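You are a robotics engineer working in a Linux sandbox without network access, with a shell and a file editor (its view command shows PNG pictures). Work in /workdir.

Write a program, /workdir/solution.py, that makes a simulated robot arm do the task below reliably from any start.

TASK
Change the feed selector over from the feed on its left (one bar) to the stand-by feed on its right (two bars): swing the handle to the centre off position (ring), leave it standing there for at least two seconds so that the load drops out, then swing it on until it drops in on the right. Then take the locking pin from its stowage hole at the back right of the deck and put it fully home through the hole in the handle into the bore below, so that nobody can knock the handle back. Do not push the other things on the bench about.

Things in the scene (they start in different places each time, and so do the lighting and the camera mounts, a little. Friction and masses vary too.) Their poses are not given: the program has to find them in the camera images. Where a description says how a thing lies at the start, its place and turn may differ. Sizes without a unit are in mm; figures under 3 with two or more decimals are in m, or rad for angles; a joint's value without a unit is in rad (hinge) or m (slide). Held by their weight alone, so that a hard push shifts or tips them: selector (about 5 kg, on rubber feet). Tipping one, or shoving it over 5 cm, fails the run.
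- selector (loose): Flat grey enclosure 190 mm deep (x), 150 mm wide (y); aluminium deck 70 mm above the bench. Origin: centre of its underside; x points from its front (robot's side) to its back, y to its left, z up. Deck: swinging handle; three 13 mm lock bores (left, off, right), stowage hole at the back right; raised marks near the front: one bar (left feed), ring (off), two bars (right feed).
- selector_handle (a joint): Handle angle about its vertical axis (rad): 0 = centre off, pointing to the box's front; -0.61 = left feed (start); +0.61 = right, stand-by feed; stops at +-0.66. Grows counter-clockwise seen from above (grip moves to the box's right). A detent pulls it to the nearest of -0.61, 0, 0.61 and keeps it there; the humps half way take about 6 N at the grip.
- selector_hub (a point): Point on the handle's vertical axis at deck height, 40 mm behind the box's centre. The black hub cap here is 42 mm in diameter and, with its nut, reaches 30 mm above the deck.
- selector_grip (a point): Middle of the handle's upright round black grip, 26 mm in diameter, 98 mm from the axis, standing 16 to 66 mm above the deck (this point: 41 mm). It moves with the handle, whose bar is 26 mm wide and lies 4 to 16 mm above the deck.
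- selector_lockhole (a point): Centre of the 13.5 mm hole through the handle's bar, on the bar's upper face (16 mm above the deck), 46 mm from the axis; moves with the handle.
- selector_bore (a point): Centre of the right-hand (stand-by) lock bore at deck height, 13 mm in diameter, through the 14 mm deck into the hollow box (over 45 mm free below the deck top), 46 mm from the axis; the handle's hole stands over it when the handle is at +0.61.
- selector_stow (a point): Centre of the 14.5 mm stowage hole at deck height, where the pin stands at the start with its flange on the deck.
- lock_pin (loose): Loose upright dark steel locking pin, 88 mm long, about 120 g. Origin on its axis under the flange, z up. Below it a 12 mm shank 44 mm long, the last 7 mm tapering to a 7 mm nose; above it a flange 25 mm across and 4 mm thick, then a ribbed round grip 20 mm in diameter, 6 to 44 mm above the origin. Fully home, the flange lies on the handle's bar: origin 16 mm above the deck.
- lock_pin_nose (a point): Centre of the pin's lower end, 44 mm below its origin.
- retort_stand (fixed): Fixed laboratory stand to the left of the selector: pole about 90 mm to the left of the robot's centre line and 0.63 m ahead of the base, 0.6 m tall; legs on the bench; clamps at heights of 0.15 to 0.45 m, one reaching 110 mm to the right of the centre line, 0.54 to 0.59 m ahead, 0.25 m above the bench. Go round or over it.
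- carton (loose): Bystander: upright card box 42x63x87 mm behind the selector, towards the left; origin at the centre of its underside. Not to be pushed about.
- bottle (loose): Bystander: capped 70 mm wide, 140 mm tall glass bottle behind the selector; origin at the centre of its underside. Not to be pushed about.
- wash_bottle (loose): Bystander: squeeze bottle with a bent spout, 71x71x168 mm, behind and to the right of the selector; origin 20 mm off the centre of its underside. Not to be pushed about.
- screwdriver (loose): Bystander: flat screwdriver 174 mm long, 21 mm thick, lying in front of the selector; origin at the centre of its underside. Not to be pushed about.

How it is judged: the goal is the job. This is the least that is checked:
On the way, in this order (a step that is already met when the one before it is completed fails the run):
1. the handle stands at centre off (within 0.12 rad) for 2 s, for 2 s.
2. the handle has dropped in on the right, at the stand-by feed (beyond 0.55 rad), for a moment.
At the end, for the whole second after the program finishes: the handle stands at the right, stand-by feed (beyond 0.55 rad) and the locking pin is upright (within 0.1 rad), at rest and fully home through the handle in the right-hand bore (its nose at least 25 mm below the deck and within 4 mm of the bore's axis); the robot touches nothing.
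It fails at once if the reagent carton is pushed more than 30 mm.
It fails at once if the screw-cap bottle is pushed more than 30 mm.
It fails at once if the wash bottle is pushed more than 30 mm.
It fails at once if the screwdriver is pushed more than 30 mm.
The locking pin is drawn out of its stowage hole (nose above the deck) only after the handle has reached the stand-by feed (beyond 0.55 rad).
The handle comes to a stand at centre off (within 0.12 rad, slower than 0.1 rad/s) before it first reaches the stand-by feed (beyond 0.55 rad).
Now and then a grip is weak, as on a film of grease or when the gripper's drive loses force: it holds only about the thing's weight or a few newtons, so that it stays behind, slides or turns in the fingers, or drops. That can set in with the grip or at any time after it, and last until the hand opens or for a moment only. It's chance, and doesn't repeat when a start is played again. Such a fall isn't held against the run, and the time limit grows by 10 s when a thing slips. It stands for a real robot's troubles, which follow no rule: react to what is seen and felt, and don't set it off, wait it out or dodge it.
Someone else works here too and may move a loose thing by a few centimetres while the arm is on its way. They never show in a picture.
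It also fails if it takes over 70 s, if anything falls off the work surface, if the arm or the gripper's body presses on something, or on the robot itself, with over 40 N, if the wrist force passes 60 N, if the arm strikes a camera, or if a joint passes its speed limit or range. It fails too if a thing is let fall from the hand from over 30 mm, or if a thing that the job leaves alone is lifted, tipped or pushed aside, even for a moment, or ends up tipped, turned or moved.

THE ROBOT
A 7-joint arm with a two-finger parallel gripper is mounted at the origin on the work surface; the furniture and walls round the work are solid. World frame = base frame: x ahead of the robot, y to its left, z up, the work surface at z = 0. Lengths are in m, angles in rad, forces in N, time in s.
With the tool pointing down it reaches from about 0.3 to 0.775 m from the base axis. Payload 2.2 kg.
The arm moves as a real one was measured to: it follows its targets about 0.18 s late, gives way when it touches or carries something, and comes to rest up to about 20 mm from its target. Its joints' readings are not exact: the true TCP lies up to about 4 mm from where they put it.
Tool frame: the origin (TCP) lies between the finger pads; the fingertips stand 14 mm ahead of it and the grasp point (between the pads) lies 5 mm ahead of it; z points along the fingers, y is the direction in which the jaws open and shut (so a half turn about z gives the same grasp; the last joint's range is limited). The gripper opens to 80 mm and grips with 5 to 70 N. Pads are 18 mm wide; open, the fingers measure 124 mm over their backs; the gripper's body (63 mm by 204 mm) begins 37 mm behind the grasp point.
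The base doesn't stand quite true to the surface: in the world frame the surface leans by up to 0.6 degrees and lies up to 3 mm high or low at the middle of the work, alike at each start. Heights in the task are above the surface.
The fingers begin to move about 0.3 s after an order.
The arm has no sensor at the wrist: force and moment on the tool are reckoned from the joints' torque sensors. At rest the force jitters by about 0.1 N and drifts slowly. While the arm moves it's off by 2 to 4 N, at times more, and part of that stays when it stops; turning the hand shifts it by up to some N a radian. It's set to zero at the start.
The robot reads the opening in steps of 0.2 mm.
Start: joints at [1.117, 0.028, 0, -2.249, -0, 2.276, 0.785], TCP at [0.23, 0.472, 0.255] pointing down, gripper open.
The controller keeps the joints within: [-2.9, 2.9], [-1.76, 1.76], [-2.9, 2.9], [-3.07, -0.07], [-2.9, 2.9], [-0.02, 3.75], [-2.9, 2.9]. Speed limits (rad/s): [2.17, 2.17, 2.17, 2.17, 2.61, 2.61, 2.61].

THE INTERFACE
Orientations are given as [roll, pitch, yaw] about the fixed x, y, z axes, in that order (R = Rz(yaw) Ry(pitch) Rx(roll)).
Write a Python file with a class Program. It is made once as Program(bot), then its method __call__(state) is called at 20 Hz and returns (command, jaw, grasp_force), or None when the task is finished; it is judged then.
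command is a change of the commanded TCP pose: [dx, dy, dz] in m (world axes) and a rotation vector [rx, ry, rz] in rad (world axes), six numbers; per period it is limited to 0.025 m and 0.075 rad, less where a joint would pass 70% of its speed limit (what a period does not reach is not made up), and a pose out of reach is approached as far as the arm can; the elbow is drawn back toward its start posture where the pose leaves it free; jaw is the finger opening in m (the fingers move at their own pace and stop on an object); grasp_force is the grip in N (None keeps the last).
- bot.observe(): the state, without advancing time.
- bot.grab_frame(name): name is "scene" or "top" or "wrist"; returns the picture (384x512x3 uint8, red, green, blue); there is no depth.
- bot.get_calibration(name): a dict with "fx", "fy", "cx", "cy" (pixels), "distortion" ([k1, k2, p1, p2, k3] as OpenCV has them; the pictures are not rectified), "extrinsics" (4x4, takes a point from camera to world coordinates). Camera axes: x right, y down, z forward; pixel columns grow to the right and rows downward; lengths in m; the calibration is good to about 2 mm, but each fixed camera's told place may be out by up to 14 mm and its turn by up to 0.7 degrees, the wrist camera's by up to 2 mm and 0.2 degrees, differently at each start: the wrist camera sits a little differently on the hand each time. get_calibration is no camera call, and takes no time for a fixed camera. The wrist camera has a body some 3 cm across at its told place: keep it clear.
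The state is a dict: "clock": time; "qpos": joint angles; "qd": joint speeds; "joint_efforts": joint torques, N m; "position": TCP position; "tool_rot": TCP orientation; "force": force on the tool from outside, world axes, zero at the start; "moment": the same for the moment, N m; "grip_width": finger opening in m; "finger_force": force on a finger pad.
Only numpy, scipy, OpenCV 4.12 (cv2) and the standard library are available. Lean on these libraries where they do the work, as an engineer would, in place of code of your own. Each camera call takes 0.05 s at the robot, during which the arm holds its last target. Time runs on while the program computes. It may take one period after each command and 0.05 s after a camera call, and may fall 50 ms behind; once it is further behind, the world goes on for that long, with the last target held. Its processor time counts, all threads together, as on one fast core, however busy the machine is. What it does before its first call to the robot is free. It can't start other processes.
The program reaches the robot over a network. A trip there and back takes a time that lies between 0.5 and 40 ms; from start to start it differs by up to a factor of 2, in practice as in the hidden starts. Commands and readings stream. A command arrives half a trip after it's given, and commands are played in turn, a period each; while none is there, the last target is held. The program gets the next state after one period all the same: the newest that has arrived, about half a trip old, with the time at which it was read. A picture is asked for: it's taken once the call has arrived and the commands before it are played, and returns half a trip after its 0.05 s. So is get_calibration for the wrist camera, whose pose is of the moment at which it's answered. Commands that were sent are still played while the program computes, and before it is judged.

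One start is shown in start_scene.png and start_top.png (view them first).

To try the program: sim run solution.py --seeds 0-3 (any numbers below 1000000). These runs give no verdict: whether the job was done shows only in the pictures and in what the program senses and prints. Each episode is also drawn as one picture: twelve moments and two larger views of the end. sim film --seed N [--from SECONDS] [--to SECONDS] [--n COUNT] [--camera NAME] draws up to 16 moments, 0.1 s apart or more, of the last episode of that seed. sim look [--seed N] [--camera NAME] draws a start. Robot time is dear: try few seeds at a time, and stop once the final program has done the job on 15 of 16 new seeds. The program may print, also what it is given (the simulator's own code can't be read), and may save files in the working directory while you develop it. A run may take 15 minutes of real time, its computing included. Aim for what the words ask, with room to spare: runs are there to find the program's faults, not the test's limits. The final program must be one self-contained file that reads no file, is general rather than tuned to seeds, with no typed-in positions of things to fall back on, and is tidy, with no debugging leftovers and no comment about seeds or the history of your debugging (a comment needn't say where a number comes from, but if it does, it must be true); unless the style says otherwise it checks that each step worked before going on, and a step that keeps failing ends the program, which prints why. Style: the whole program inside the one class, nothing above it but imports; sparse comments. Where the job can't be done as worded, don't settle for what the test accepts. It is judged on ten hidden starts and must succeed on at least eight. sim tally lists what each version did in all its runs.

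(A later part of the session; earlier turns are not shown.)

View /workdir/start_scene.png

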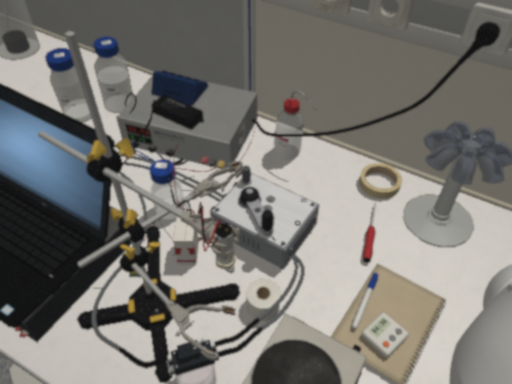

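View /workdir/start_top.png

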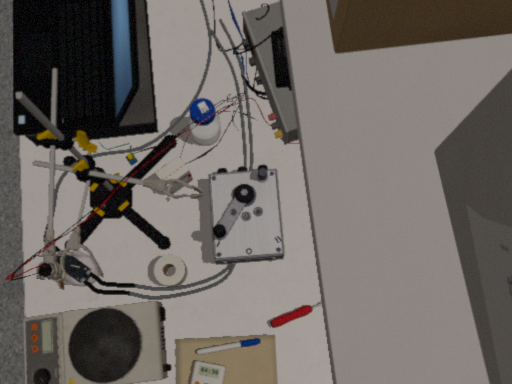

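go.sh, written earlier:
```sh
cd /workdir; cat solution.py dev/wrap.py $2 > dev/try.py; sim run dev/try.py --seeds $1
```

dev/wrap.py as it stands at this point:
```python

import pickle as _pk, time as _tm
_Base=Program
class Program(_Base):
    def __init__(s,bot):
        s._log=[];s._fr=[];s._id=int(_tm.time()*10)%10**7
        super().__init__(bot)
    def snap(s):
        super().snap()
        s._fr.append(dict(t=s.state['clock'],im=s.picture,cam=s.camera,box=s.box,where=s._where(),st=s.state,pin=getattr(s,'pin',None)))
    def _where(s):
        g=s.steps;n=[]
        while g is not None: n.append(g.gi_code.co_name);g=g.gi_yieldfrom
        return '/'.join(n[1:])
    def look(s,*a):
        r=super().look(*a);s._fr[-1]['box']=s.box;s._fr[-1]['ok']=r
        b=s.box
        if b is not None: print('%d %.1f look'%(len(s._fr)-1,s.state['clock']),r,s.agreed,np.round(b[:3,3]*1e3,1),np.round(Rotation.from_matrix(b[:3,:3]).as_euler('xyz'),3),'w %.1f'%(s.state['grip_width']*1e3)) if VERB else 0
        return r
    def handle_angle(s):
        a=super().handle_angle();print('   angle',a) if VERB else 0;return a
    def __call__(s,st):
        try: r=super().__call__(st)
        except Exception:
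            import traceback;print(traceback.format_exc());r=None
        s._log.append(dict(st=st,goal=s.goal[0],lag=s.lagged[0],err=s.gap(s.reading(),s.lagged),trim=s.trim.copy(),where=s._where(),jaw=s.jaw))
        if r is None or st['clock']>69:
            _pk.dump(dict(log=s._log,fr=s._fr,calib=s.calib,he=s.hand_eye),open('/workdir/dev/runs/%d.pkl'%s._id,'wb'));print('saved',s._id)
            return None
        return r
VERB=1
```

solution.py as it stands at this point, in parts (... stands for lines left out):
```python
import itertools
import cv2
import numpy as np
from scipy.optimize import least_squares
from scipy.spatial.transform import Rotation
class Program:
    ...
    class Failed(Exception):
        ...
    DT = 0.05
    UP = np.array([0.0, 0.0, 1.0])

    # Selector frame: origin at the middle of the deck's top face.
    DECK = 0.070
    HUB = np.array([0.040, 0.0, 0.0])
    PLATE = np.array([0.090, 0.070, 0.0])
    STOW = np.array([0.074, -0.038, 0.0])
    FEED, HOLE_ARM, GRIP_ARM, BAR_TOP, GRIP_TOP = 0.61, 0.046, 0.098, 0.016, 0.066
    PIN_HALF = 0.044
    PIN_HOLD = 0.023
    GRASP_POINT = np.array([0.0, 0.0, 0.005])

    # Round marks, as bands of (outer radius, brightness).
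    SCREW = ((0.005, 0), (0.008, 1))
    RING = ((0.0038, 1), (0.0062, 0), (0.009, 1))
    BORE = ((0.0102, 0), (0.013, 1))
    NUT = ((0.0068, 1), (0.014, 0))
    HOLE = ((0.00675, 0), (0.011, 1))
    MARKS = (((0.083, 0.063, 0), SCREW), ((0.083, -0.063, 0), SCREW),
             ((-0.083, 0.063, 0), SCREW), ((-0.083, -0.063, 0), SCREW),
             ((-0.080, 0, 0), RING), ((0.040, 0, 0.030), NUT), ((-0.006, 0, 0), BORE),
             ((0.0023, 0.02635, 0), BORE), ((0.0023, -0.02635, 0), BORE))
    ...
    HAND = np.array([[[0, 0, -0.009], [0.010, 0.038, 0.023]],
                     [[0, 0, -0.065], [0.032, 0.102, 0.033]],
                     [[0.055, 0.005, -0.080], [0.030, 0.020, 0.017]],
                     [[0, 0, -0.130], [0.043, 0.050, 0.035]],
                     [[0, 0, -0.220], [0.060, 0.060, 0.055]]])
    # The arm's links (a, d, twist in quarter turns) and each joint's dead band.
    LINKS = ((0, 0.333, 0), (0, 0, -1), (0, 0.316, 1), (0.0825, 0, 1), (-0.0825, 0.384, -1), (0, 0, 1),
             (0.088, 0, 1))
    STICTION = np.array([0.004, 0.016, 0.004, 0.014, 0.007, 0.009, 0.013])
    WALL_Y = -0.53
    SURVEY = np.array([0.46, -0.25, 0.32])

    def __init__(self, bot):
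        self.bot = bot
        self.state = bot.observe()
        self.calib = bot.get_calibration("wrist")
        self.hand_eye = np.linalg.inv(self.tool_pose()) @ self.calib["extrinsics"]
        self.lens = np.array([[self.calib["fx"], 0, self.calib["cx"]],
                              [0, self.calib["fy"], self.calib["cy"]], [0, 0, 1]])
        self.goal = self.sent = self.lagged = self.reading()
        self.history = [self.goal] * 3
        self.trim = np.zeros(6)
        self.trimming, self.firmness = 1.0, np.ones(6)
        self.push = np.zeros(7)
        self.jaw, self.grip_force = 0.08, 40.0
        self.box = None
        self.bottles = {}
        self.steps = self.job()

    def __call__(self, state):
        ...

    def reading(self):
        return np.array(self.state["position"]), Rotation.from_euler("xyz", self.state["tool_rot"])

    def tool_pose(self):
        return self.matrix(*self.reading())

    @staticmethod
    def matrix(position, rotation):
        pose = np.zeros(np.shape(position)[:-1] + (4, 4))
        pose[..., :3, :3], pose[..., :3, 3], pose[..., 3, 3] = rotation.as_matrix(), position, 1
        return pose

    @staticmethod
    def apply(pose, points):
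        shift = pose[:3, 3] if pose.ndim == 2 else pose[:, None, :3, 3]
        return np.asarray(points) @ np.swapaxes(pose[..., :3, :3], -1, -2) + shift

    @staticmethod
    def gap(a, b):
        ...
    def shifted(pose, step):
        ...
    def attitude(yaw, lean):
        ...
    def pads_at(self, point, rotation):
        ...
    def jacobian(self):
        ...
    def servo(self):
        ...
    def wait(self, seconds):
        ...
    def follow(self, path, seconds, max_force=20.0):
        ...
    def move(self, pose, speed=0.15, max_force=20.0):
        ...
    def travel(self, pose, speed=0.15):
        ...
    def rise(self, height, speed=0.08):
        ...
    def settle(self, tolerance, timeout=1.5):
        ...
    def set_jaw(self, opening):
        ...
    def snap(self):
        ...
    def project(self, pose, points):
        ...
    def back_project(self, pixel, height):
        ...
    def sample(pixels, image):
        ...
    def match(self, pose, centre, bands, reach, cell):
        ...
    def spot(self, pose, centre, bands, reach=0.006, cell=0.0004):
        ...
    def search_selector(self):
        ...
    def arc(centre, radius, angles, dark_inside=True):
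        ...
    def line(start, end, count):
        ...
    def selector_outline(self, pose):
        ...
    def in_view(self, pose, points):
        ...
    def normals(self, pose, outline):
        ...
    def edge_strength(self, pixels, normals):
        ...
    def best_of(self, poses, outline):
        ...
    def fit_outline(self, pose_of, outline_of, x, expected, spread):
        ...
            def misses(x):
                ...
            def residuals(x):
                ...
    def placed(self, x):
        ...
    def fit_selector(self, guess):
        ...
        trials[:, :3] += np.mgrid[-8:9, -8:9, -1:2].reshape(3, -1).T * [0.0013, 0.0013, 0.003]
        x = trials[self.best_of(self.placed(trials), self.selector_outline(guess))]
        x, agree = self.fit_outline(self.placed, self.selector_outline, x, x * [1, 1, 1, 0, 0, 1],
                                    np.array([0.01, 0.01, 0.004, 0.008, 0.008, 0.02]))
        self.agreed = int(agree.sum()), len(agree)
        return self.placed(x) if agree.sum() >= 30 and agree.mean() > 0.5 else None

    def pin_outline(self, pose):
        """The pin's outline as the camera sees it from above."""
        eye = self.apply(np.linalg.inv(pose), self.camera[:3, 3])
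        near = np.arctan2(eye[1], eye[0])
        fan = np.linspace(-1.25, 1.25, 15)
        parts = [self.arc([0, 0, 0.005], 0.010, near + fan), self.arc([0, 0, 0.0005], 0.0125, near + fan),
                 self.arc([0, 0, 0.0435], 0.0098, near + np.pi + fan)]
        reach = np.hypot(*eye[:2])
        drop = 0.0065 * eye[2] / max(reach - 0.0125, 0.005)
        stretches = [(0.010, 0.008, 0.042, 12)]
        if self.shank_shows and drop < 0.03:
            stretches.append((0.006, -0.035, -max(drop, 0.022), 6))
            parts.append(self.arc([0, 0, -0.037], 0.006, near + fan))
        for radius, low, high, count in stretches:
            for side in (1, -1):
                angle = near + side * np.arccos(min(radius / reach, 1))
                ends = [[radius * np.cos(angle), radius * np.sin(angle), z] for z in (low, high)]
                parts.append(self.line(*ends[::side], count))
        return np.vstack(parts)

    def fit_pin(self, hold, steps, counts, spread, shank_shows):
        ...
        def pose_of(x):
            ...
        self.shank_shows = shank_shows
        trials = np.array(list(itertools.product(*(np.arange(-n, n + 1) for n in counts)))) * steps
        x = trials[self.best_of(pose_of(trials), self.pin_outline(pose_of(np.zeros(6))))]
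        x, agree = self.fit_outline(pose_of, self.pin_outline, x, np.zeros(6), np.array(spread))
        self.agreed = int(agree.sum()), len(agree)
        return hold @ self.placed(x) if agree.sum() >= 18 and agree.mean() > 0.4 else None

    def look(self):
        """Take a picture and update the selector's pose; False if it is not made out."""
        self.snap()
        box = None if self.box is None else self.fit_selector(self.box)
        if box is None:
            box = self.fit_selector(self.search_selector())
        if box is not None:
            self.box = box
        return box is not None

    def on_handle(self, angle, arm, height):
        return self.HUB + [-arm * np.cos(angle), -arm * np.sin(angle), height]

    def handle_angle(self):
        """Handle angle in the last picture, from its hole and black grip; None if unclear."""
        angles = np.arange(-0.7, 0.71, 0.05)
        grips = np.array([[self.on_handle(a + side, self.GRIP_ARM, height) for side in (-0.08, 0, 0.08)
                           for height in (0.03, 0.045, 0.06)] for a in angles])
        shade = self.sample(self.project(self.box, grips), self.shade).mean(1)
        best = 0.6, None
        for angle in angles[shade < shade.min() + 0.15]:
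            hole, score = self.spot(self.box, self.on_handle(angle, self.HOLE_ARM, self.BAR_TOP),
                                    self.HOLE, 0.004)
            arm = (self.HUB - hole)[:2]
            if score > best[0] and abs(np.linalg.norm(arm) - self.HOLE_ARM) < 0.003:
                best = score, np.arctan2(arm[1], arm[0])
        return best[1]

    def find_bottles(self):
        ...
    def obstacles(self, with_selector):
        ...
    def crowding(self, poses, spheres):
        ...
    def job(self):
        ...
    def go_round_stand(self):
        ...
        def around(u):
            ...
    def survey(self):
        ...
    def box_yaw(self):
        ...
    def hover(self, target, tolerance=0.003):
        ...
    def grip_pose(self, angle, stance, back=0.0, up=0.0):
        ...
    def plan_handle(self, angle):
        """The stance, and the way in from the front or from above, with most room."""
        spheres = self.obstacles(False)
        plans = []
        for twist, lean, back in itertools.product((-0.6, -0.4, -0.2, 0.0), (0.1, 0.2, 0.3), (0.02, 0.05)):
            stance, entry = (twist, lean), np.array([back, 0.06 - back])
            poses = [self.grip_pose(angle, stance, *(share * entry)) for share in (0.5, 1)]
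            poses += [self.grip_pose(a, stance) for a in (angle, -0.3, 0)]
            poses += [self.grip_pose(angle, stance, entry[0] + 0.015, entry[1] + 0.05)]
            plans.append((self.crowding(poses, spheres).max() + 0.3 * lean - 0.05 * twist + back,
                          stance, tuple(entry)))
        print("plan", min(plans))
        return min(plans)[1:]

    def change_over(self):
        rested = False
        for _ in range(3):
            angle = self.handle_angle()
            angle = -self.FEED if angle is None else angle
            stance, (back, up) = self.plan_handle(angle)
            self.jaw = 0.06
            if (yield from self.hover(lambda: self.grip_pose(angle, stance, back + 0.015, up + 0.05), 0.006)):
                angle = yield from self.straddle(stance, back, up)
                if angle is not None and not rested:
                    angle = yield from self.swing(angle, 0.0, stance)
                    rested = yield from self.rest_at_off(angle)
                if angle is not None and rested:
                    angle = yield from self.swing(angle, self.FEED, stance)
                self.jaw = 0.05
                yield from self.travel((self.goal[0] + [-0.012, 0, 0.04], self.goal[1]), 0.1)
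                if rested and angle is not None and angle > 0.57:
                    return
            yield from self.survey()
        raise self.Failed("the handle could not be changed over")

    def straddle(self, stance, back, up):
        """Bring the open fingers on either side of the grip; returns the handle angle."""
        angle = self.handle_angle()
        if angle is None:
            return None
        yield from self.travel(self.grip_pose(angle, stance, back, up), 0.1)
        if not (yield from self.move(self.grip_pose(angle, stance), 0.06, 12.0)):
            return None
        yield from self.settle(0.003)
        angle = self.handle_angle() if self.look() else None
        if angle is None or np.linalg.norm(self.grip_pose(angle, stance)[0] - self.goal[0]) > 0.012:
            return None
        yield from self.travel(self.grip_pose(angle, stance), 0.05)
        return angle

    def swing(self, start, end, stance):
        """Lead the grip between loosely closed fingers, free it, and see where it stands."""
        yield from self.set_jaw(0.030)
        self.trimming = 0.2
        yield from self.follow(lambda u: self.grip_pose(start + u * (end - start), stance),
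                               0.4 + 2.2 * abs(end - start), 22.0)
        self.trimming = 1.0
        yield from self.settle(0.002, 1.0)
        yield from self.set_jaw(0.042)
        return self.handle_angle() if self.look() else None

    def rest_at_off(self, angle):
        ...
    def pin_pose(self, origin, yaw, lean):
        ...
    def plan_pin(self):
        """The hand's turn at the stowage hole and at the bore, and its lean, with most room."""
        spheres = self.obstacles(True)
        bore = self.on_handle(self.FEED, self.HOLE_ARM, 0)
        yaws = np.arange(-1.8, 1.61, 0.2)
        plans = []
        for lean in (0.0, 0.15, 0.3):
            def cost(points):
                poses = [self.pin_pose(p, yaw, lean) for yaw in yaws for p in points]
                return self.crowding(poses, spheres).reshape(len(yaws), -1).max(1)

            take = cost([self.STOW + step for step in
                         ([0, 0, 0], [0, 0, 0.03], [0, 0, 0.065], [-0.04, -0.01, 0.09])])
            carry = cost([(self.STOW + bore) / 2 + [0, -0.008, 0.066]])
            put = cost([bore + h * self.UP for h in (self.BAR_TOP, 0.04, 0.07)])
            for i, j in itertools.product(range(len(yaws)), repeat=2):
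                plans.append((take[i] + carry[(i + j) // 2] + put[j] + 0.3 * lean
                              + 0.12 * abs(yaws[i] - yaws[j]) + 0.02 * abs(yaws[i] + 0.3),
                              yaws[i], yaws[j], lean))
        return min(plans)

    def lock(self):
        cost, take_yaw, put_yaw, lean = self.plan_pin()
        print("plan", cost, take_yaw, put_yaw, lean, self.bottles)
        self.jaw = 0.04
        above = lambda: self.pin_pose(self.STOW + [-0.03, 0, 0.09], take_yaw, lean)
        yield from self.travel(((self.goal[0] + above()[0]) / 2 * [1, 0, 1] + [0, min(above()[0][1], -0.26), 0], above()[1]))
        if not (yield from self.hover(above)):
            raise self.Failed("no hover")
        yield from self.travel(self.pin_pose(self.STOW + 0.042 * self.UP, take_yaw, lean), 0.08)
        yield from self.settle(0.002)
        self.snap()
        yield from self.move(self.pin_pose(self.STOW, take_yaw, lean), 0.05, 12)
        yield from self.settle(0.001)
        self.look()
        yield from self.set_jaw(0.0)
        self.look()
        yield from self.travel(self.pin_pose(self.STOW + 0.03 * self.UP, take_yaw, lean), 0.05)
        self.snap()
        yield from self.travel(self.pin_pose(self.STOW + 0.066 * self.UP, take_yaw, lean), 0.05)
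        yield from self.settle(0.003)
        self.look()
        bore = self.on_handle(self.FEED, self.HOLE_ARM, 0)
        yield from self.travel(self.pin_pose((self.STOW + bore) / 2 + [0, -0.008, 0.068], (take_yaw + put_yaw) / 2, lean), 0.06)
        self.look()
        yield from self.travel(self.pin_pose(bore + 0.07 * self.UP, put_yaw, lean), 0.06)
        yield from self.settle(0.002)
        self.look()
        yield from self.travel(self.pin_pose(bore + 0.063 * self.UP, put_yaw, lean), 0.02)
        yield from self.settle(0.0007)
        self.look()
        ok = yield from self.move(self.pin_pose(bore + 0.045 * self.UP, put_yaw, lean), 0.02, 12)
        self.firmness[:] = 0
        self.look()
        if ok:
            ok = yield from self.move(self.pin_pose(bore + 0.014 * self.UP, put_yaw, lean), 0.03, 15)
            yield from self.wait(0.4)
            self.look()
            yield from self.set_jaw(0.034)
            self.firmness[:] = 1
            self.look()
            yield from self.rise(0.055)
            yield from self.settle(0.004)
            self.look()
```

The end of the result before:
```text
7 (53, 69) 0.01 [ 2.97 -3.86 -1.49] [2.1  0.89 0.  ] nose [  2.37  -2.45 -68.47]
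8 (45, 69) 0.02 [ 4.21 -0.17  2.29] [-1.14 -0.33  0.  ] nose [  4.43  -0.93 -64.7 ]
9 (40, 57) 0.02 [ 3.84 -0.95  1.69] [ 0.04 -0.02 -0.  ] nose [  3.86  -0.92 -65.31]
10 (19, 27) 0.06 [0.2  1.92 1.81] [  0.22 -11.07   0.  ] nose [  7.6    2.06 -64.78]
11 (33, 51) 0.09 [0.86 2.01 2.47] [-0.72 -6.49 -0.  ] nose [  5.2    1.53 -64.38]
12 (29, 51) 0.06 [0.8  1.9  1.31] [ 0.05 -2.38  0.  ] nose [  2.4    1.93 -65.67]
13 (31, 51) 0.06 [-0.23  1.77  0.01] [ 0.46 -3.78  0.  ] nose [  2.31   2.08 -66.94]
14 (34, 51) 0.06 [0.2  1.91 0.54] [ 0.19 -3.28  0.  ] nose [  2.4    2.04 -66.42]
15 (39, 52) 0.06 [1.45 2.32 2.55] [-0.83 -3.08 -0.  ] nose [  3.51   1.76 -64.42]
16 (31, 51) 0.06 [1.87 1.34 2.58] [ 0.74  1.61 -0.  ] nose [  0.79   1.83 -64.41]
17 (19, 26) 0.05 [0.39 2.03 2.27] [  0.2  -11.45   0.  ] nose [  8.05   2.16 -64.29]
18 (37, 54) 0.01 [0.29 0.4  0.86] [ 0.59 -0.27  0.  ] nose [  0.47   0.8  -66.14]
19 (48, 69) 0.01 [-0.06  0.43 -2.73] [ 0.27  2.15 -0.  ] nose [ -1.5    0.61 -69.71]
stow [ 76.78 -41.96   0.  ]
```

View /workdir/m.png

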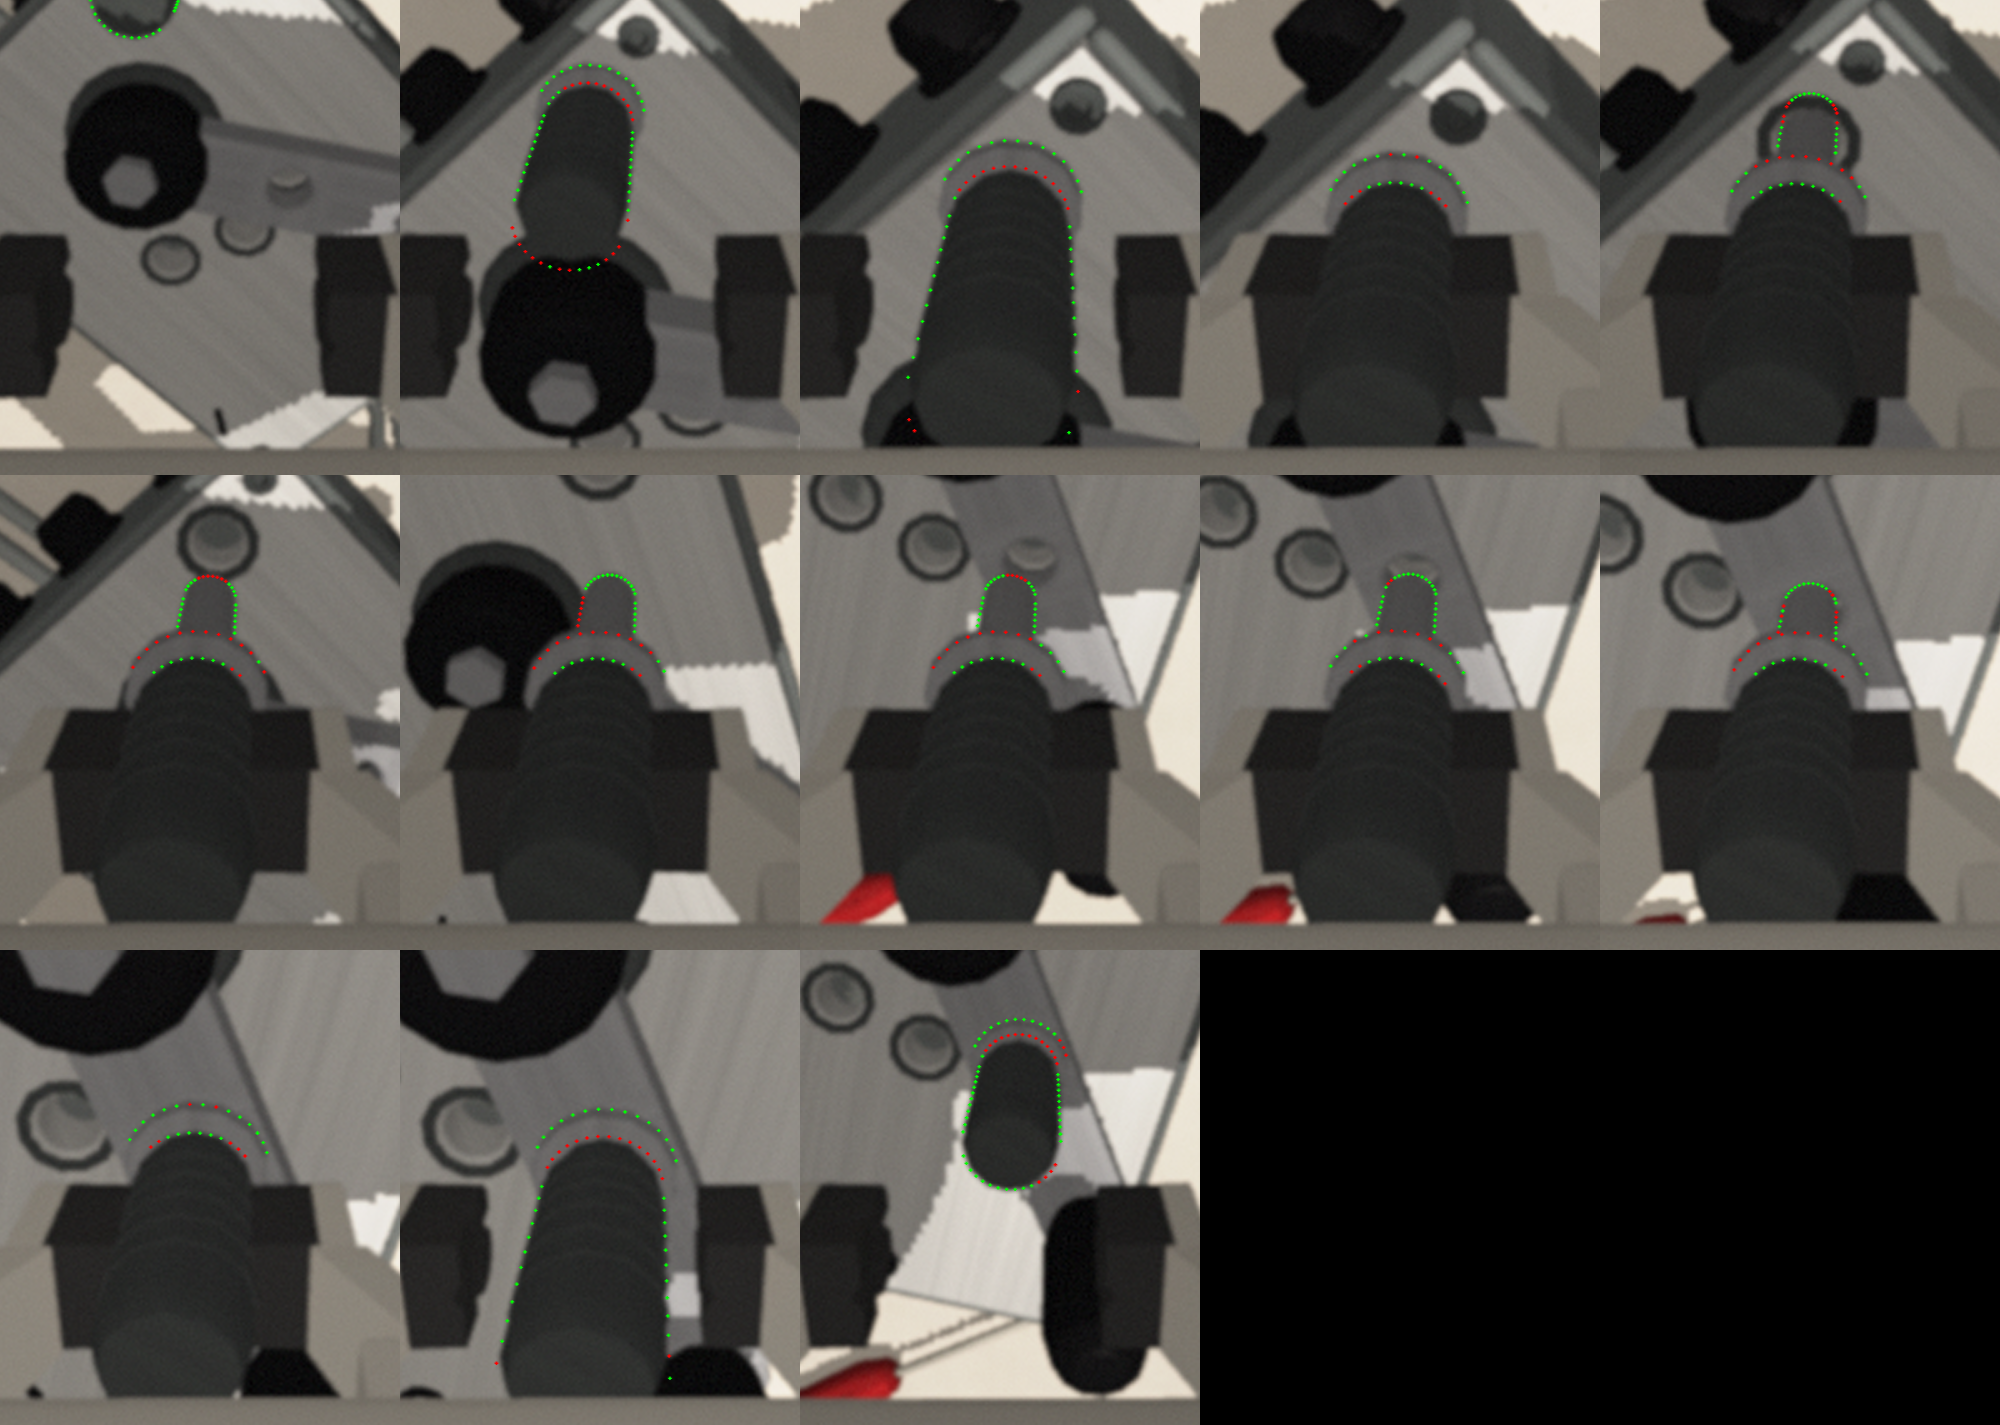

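```bash
cd /workdir; python3 - <<'E'
s=open('solution.py').read()
def rep(a,b):
    global s
    assert a in s,a
    s=s.replace(a,b)
def between(a,b,n):
    global s
    i=s.index(a);j=s.index(b,i) if b else len(s);s=s[:i]+n+s[j:]
rep("[0.074, -0.038, 0.0]","[0.077, -0.042, 0.0]")
rep("PIN_HOLD = 0.023","PIN_HOLD = 0.022")
between("    def pin_outline","    def look(self",'''    def pin_outline(self, pose, with_shank):
        """The pin's outline as the camera sees it from above."""
        eye = self.apply(np.linalg.inv(pose), self.camera[:3, 3])
        near, reach = np.arctan2(eye[1], eye[0]), np.hypot(*eye[:2])
        fan = near + np.linspace(-1.25, 1.25, 15)
        parts = [self.arc([0, 0, 0.006], 0.0096, fan), self.arc([0, 0, 0.0005], 0.0123, fan),
                 self.arc([0, 0, 0.044], 0.0092, fan + np.pi)]
        stretches = [(0.0098, 0.008, 0.041, 12)]
        if with_shank:
            stretches.append((0.0059, -0.036, -0.020, 6))
            parts += [self.arc([0, 0, -0.037], 0.0059, fan[[0, 2, -3, -1]]),
                      self.arc([0, 0, -0.044], 0.0035, fan[4:-4])]
        for radius, low, high, count in stretches:
            for side in (1, -1):
                angle = near + side * np.arccos(min(radius / reach, 1))
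                ends = [[radius * np.cos(angle), radius * np.sin(angle), z] for z in (low, high)]
                parts.append(self.line(*ends[::side], count))
        return np.vstack(parts)

    def fit_pin(self, hold, grid, spread, with_shank=False):
        """Search and fit the pin about hold, the pose of the place on it where the pads belong."""
        def pose_of(x):
            return hold @ self.placed(x) @ self.shift(-self.PIN_HOLD * self.UP)

        def outline_of(pose):
            return self.pin_outline(pose, with_shank)

        trials = np.array(list(itertools.product(*grid)), float)
        x = trials[self.best_of(pose_of(trials), outline_of(pose_of(np.zeros(6))))]
        x, agree = self.fit_outline(pose_of, outline_of, x, x, np.array(spread))
        self.agreed = int(agree.sum()), len(agree)
        return hold @ self.placed(x) if agree.sum() >= 16 and agree.mean() > 0.5 else None

    def standing_pin(self, origin, across, heights=(0,)):
        """Origin of a pin standing near origin, in the selector's frame; None if there is none."""
        steps = np.arange(-across, across + 1e-4, 0.001)
        spread = [0.01, 0.01, 0.0007] if len(heights) == 1 else [0.001, 0.001, 0.01]
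        hold = self.fit_pin(self.box @ self.shift(origin + self.PIN_HOLD * self.UP),
                            (steps, steps, heights, [0], [0], [0]), spread + [0.015, 0.015, 0.001])
        if hold is not None:
            return self.apply(np.linalg.inv(self.box) @ hold, -self.PIN_HOLD * self.UP)

    def check_hold(self):
        """Update how the pin sits in the fingers from the last picture; False if it is gone."""
        if not 0.016 < self.state["grip_width"] < 0.026:
            return False
        spread = [0.0007, 0.002, 0.002, 0.01, 0.03, 0.001]
        hold = self.fit_pin(self.hand @ self.held, [[0]] * 6, spread, True)
        if hold is None:
            grid = ([0], [-0.001, 0, 0.001], np.arange(-0.027, 0.01, 0.0015), [0],
                    np.arange(-0.4, 0.41, 0.025), [0])
            hold = self.fit_pin(self.hand @ self.held, grid, spread, True)
        if hold is not None:
            self.held = np.linalg.inv(self.hand) @ hold
        return True

''')
rep('''    @staticmethod
    def apply(''','''    def shift(self, position):
        return self.matrix(position, Rotation.identity())

    @staticmethod
    def apply(''')
rep("        self.box = None\n","        self.box = self.held = None\n        self.lock_angle = self.FEED\n")
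between("        for twist, lean, back in","            plans.append((self.crowding(poses",'''        for twist, lean, back in itertools.product((-0.6, -0.4, -0.2, 0.0), (0.1, 0.2, 0.3), (0.02, 0.04, 0.06)):
            stance, entry = (twist, lean), np.array([back, max(0.08 - 2 * back, 0)])
            poses = [self.grip_pose(angle, stance, *(share * entry)) for share in (0.5, 1)]
            poses += [self.grip_pose(a, stance) for a in (angle, -0.3, 0)]
            poses += [self.grip_pose(angle, stance, back + 0.01, up) for up in (0.045, 0.07)]
''')
rep("back + 0.015, up + 0.05), 0.006","back + 0.01, 0.045), 0.006")
rep('''                yield from self.travel((self.goal[0] + [-0.012, 0, 0.04], self.goal[1]), 0.1)
                if rested and angle is not None and angle > 0.57:
                    return
''','''                if rested and angle is not None and angle > 0.57:
                    self.lock_angle = (angle + self.FEED) / 2
                    yield from self.rise(0.035, 0.12)
                    return
                yield from self.wait(0.5)
                yield from self.travel((self.goal[0] + [-back, 0, 0.035], self.goal[1]), 0.08)
''')
rep('''        yield from self.travel(self.grip_pose(angle, stance), 0.05)
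        return angle''','''        self.jaw = 0.030
        yield from self.travel(self.grip_pose(angle, stance), 0.05)
        return angle''')
rep("yield from self.settle(0.002, 1.0)\n        yield from self.set_jaw(0.042)","yield from self.settle(0.003, 0.6)\n        yield from self.set_jaw(0.042)")
rep("([0, 0, 0], [0, 0, 0.03], [0, 0, 0.065], [-0.04, -0.01, 0.09])","([0, 0, 0], [0, 0, 0.03], [0, 0, 0.065], self.PIN_VIEW)")
rep("    GRASP_POINT =","    PIN_VIEW = np.array([-0.035, 0.0, 0.09])\n    GRASP_POINT =")
rep("+ 0.12 * abs(yaws[i] - yaws[j])","+ 0.25 * abs(yaws[i] - yaws[j])")
rep("        return min(plans)\n","        print('plan', min(plans), self.bottles)\n        return min(plans)[1:]\n")
between("    def lock(self)",None,'''    def carry_pose(self, nose, yaw):
        """Hand pose that stands the pin, as it now sits in the fingers, with its nose at a point."""
        point = self.apply(self.box, nose + (self.PIN_HALF + self.PIN_HOLD) * self.UP)
        hand = self.matrix(point, Rotation.from_euler("z", yaw)) @ np.linalg.inv(self.held)
        return hand[:3, 3], Rotation.from_matrix(hand[:3, :3])

    def nose(self):
        """Where the held pin's nose is now, in the selector's frame."""
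        return self.apply(np.linalg.inv(self.box) @ self.tool_pose() @ self.held,
                          -(self.PIN_HALF + self.PIN_HOLD) * self.UP)

    def bore(self, height=0.0):
        return self.on_handle(self.lock_angle, self.HOLE_ARM, height)

    def lock(self):
        take_yaw, put_yaw, lean = self.plan_pin()
        self.jaw = 0.04
        view = self.pin_pose(self.STOW + self.PIN_VIEW, take_yaw, lean)
        halfway = (self.goal[0] + view[0]) / 2
        yield from self.travel((np.r_[halfway[0], min(view[0][1], -0.26), halfway[2]], view[1]))
        for _ in range(4):
            yield from self.hover(lambda: self.pin_pose(self.STOW + self.PIN_VIEW, take_yaw, lean), 0.006)
            stowed = self.standing_pin(self.STOW, 0.003)
            if stowed is not None:
                if (yield from self.take_pin(stowed, take_yaw, lean)):
                    if (yield from self.draw_pin(take_yaw)) and (yield from self.carry_pin(take_yaw, put_yaw)):
                        yield from self.insert_pin(put_yaw)
                    yield from self.let_go()
            if (yield from self.seat_pin(put_yaw, lean)):
                return
        raise self.Failed("the pin could not be put home")

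    def take_pin(self, origin, yaw, lean):
        """Close the fingers on the pin standing at origin; on failure they are left above it."""
        self.jaw = 0.038
        yield from self.travel(self.pin_pose(origin + 0.043 * self.UP, yaw, lean), 0.09)
        yield from self.settle(0.003, 0.8)
        self.snap()
        origin = self.standing_pin(origin, 0.008)
        if origin is None:
            return False
        if (yield from self.move(self.pin_pose(origin, yaw, lean), 0.05, 12.0)):
            yield from self.settle(0.002, 1.0)
            self.snap()
            origin = self.standing_pin(origin, 0.006)
            if origin is not None:
                hold = self.matrix(self.apply(self.box, origin + self.PIN_HOLD * self.UP),
                                   Rotation.from_euler("z", yaw))
                self.goal = self.pin_pose(origin, yaw, lean)
                self.jaw = 0.0
                yield from self.wait(0.35)
                self.held = np.linalg.inv(self.tool_pose()) @ hold
                self.firmness[:] = 0
                yield from self.wait(0.45)
                self.firmness[:] = 1
                if 0.016 < self.state["grip_width"] < 0.023:
                    return True
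        yield from self.let_go()
        return False

    def draw_pin(self, yaw):
        """Lift the pin out of the stowage hole; if it slides in the fingers, put it back."""
        seat, held = self.goal, self.held
        for lift in (0.030, 0.038):
            clear = yield from self.move((self.goal[0] + lift * self.UP, self.goal[1]), 0.06, 15.0)
            yield from self.wait(0.15)
            self.snap()
            if not self.check_hold():
                return False
            slid = np.linalg.norm(self.held[:3, 3] - held[:3, 3])
            print("slid", slid)
            if not clear or (slid > 0.005 and self.nose()[2] < 0):
                yield from self.move((seat[0] + slid * self.UP, seat[1]), 0.05, 10.0)
                return False
        return True

    def carry_pin(self, take_yaw, put_yaw):
        """Bring the nose round the hub, just above the bar's height, to the handle's hole."""
        height = self.BAR_TOP + 0.008
        start, end = self.STOW + height * self.UP, self.bore(height)
        if self.nose()[2] < height - 0.004:
            yield from self.travel(self.carry_pose(start, take_yaw), 0.06)
        offset = self.gap(self.carry_pose(start, take_yaw), self.goal)

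        def path(u):
            nose = start + u * (end - start) + [0, -0.03 * u * (1 - u), 0]
            return self.shifted(self.carry_pose(nose, take_yaw + u * (put_yaw - take_yaw)),
                                offset * max(1 - 3 * u, 0))

        yield from self.follow(path, max(1.3, 1.6 * abs(put_yaw - take_yaw)), 12.0)
        return self.state["grip_width"] > 0.016

    def insert_pin(self, yaw):
        """Line the nose up with the hole by eye, then push the pin down to its flange."""
        for _ in range(3):
            for _ in range(5):
                yield from self.settle(0.0012, 0.8)
                seen = self.look()
                if not self.check_hold():
                    return
                miss = np.linalg.norm((self.nose() - self.bore())[:2])
                print("miss", miss, self.nose()[2])
                if miss < 0.0015 and self.nose()[2] < self.BAR_TOP + 0.012:
                    break
                if miss > 0.015 or not seen:
                    yield from self.rise(max(0.04 - self.nose()[2], 0))
                    yield from self.travel(self.carry_pose(self.bore(0.04), yaw), 0.06)
                yield from self.travel(self.carry_pose(self.bore(self.BAR_TOP + 0.005), yaw), 0.04)
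            if (yield from self.push_home(yaw)):
                return
            if self.state["grip_width"] < 0.016:
                return
            yield from self.travel(self.carry_pose(self.bore(self.BAR_TOP + 0.008), yaw), 0.04)
        raise self.Failed("the pin does not go into the bore")

    def push_home(self, yaw):
        """Lower the held pin, yielding sideways once it is in; True if it went well down the bore."""
        entered = yield from self.move(self.carry_pose(self.bore(self.BAR_TOP - 0.012), yaw), 0.025, 10.0)
        if entered:
            self.firmness[:2] = 0
            home = self.BAR_TOP - self.PIN_HALF
            yield from self.move(self.carry_pose(self.bore(home - 0.003), yaw), 0.035, 12.0)
            self.trimming = 0.0
            yield from self.wait(0.3)
        self.trimming, self.firmness[:] = 1.0, 1
        print("pushed", entered, self.nose())
        if not entered or self.nose()[2] > -0.012:
            return False
        self.goal = self.reading()
        self.snap()
        self.check_hold()
        return self.nose()[2] < -0.012

    def let_go(self):
        yield from self.set_jaw(0.034)
        height = self.apply(np.linalg.inv(self.box), self.goal[0])[2]
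        yield from self.rise(max(0.1 - height, 0.02), 0.08)

    def seat_pin(self, yaw, lean):
        """See whether the pin is home in the bore, pushing it down if it stands proud."""
        for _ in range(3):
            yield from self.hover(lambda: self.pin_pose(self.bore(0.08), yaw, lean), 0.006)
            origin = self.standing_pin(self.bore(self.BAR_TOP), 0.001, np.arange(0, 0.04, 0.0015))
            print("seat", origin, self.agreed)
            if origin is None:
                return False
            if origin[2] < self.BAR_TOP + 0.003:
                return True
            if (yield from self.take_pin(origin, yaw, lean)):
                yield from self.push_home(yaw)
                yield from self.let_go()
        return False
''')
rep("[0.004, 0.016, 0.004, 0.014, 0.007, 0.009, 0.013]","[0.002, 0.016, 0.002, 0.014, 0.006, 0.009, 0.013]")
open('solution.py','w').write(s)
w=open('dev/wrap.py').read()
w=w.replace("goal=s.goal[0],","goal=s.goal[0],goalr=s.goal[1].as_rotvec(),sent=np.r_[s.sent[0],s.sent[1].as_rotvec()],push=s.push.copy(),")
w=w.replace("pin=getattr(s,'pin',None)","held=s.held")
w=w.replace("    def handle_angle","""    def fit_pin(s,hold,grid,*a):
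        r=super().fit_pin(hold,grid,*a);d=np.linalg.inv(hold)@r if r is not None else None
        if VERB: print('   pin %d'%(len(s._fr)-1),s._where(),s.agreed,None if d is None else (np.round(d[:3,3]*1e3,1),np.round(Rotation.from_matrix(d[:3,:3]).as_euler('xyz'),3)))
        s._fr[-1]['dbg']=getattr(s,'_dbg',None)
        return r
    def handle_angle""")
open('dev/wrap.py','w').write(w)
E
bash dev/go.sh 8; bash dev/go.sh 3
```

```text
seed 8: ran (44.78 s, 1.27 s of it while the program computed)
  peaks (forces smoothed over 0.04 s; joint_speed as a share of its limit): {'wrist_N': 8.97, 'joint_speed': 0.5}
  printed:
    0 5.5 look True (187, 219) [ 548.8 -165.9   68.6] [ 0.001 -0.001  0.065] w 79.9
       angle -0.6077457075726034
    plan (np.float64(0.5655194226809716), (-0.6, 0.3), (np.float64(0.02), np.float64(0.04)))
    1 8.8 look True (167, 193) [ 546.  -162.6   69.8] [ 0.007 -0.007  0.068] w 59.9
       angle -0.6082552282997734
    2 10.6 look True (138, 166) [ 546.3 -161.2   68.3] [ 0.011 -0.005  0.071] w 59.9
       angle -0.6087234114125799
    3 14.6 look True (101, 142) [ 546.4 -163.1   67.9] [ 0.004 -0.002  0.067] w 42.0
       angle -0.0006431339600991065
    4 17.1 look True (103, 142) [ 546.5 -163.1   67.8] [ 0.004 -0.005  0.067] w 42.0
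       angle -0.0017299953701197424
    5 20.7 look True (75, 119) [ 545.4 -163.4   66. ] [0.005 0.005 0.066] w 42.0
       angle 0.6073211505252837
    6 23.9 look True (168, 198) [ 547.4 -165.6   66. ] [ 0.002 -0.     0.063] w 49.9
    plan (np.float64(0.4272450860293528), np.float64(-0.8000000000000003), np.float64(-1.8), 0.0) {'wash': array([ 0.59402723, -0.47875167,  0.133     ])}
    7 27.4 look True (112, 138) [ 544.4 -165.7   65.5] [-0.001  0.004  0.062] w 40.0
       pin 7  (64, 69) (array([ 0. , -0.4, -0.2]), array([0.017, 0.006, 0.   ]))
       pin 8  (51, 69) (array([2.3, 4.1, 0.4]), array([ 0.001,  0.002, -0.   ]))
       pin 9  (43, 69) (array([ 0.5, -0.3,  0.8]), array([ 0.003,  0.   , -0.   ]))
       pin 10  (32, 65) None
       pin 10  (34, 85) None
    slid 0.0
       pin 11  (46, 66) (array([-0.5,  1.8, -0.7]), array([-0.007,  0.004,  0.   ]))
    slid 0.002036103922028939
    12 37.2 look True (99, 138) [ 547.5 -167.3   68.2] [-0.003 -0.     0.064] w 19.1
       pin 12  (46, 67) (array([-0.5,  0.2, -0.8]), array([-0.005, -0.011, -0.   ]))
    miss 0.005270894067765909 0.01962623028091387
    13 38.1 look True (102, 134) [ 547.2 -166.5   67.4] [-0.001  0.002  0.064] w 19.1
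       pin 13  (51, 67) (array([-0.3,  0.1, -0.4]), array([-0.003, -0.005, -0.   ]))
    miss 0.0013750648874203374 0.02191276881571222
    pushed True [ 0.00285292 -0.02400631 -0.03096874]
       pin 14  (40, 66) (array([-0. ,  0.2, -0. ]), array([ 0.001, -0.01 ,  0.   ]))
    15 43.2 look True (136, 170) [ 547.8 -167.9   68.2] [-0.009  0.001  0.062] w 34.0
       pin 15  (50, 69) (array([-0.6, -0.3, -0.9]), array([ 0.017, -0.001,  0.   ]))
    seat [ 0.00171497 -0.0262593   0.01512306] (50, 69)
    saved 2151840
seed 8 drawn, picture: /workdir/pics/film_6_8.png
1 run
seed 3: ran (45.49 s, 1.89 s of it while the program computed)
  peaks (forces smoothed over 0.04 s; joint_speed as a share of its limit): {'wrist_N': 22.55, 'joint_speed': 0.49}
  printed:
    0 5.5 look True (190, 222) [ 520.9 -339.7   67.5] [ 0.006 -0.002 -0.035] w 79.9
       angle -0.6068054476791498
    plan (np.float64(0.05), (0.0, 0.1), (np.float64(0.02), np.float64(0.04)))
    1 8.4 look True (135, 163) [ 521.2 -341.4   69.6] [-0.002  0.001 -0.035] w 59.9
       angle -0.6085566034663727
    2 11.1 look True (88, 130) [ 521.4 -339.7   67.9] [-0.001 -0.002 -0.032] w 59.9
       angle -0.6233772495916112
    3 14.7 look True (85, 113) [ 522.3 -340.1   66.5] [-0.     0.002 -0.035] w 42.0
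       angle -4.876297744183179e-05
    4 17.2 look True (75, 109) [ 522.4 -340.3   66.6] [ 0.     0.003 -0.035] w 42.0
       angle -0.004554504491120261
    5 20.9 look True (71, 118) [ 524.2 -341.1   67.1] [ 0.003  0.    -0.039] w 42.0
       angle 0.6179406660642435
    6 24.6 look True (188, 222) [ 521.3 -339.7   67.8] [ 0.005 -0.001 -0.036] w 49.9
    plan (np.float64(0.5398762939226889), np.float64(-0.8000000000000003), np.float64(-1.8), 0.3) {'wash': array([ 0.62835953, -0.48256939,  0.133     ]), 'glass': array([ 0.74823405, -0.20290295,  0.13      ])}
    7 27.6 look True (74, 107) [ 523.2 -337.3   66.1] [ 0.005  0.001 -0.038] w 40.0
       pin 7  (58, 69) (array([-0.3, -0. ,  0.1]), array([ 0.006, -0.006,  0.   ]))
       pin 8  (68, 69) (array([2. , 0.6, 0.3]), array([0.011, 0.008, 0.   ]))
       pin 9  (50, 64) (array([-0.4,  0. ,  0. ]), array([ 0.02 ,  0.014, -0.   ]))
       pin 10  (20, 44) None
       pin 10  (27, 73) None
    slid 0.0
       pin 11  (16, 42) None
       pin 11  (26, 40) (array([-0.2, -0.1,  9.5]), array([-0.002, -0.173, -0.   ]))
    slid 0.009454715827592605
    12 36.3 look True (90, 124) [ 522.4 -342.4   67.7] [-0.004 -0.002 -0.036] w 19.1
       pin 12  (16, 40) None
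       pin 12  (14, 49) None
    miss 0.0063740169287269735 0.023154871745791256
    13 37.6 look True (79, 119) [ 522.8 -342.2   67.5] [-0.004 -0.    -0.037] w 19.1
       pin 13  (11, 40) None
       pin 13  (12, 53) None
    miss 0.0007795986148995407 0.022751203677256804
    pushed False [ 0.00322927 -0.02767934  0.0218707 ]
    14 39.8 look True (82, 117) [ 522.8 -341.9   67.8] [-0.002 -0.001 -0.038] w 19.1
       pin 14  (17, 39) None
       pin 14  (16, 52) None
    miss 0.0025339811799923997 0.02314226170035434
    15 41.1 look True (80, 116) [ 522.5 -341.9   67.4] [-0.002 -0.001 -0.037] w 19.1
       pin 15  (17, 40) None
       pin 15  (23, 59) None
    miss 0.0012715813251999986 0.02259167249098236
    pushed False [ 0.00281638 -0.02730594  0.02169823]
    16 43.1 look True (79, 119) [ 522.7 -342.    67.5] [-0.002 -0.001 -0.038] w 19.1
       pin 16  (12, 40) None
       pin 16  (24, 59) None
    miss 9.283201216928296e-05 0.022575299140463898
    pushed False [ 0.00156283 -0.02652862  0.02168434]
    Stopped at 44.2 s: the pin does not go into the bore
    saved 2152338
seed 3 drawn, picture: /workdir/pics/film_7_3.png
1 run
```

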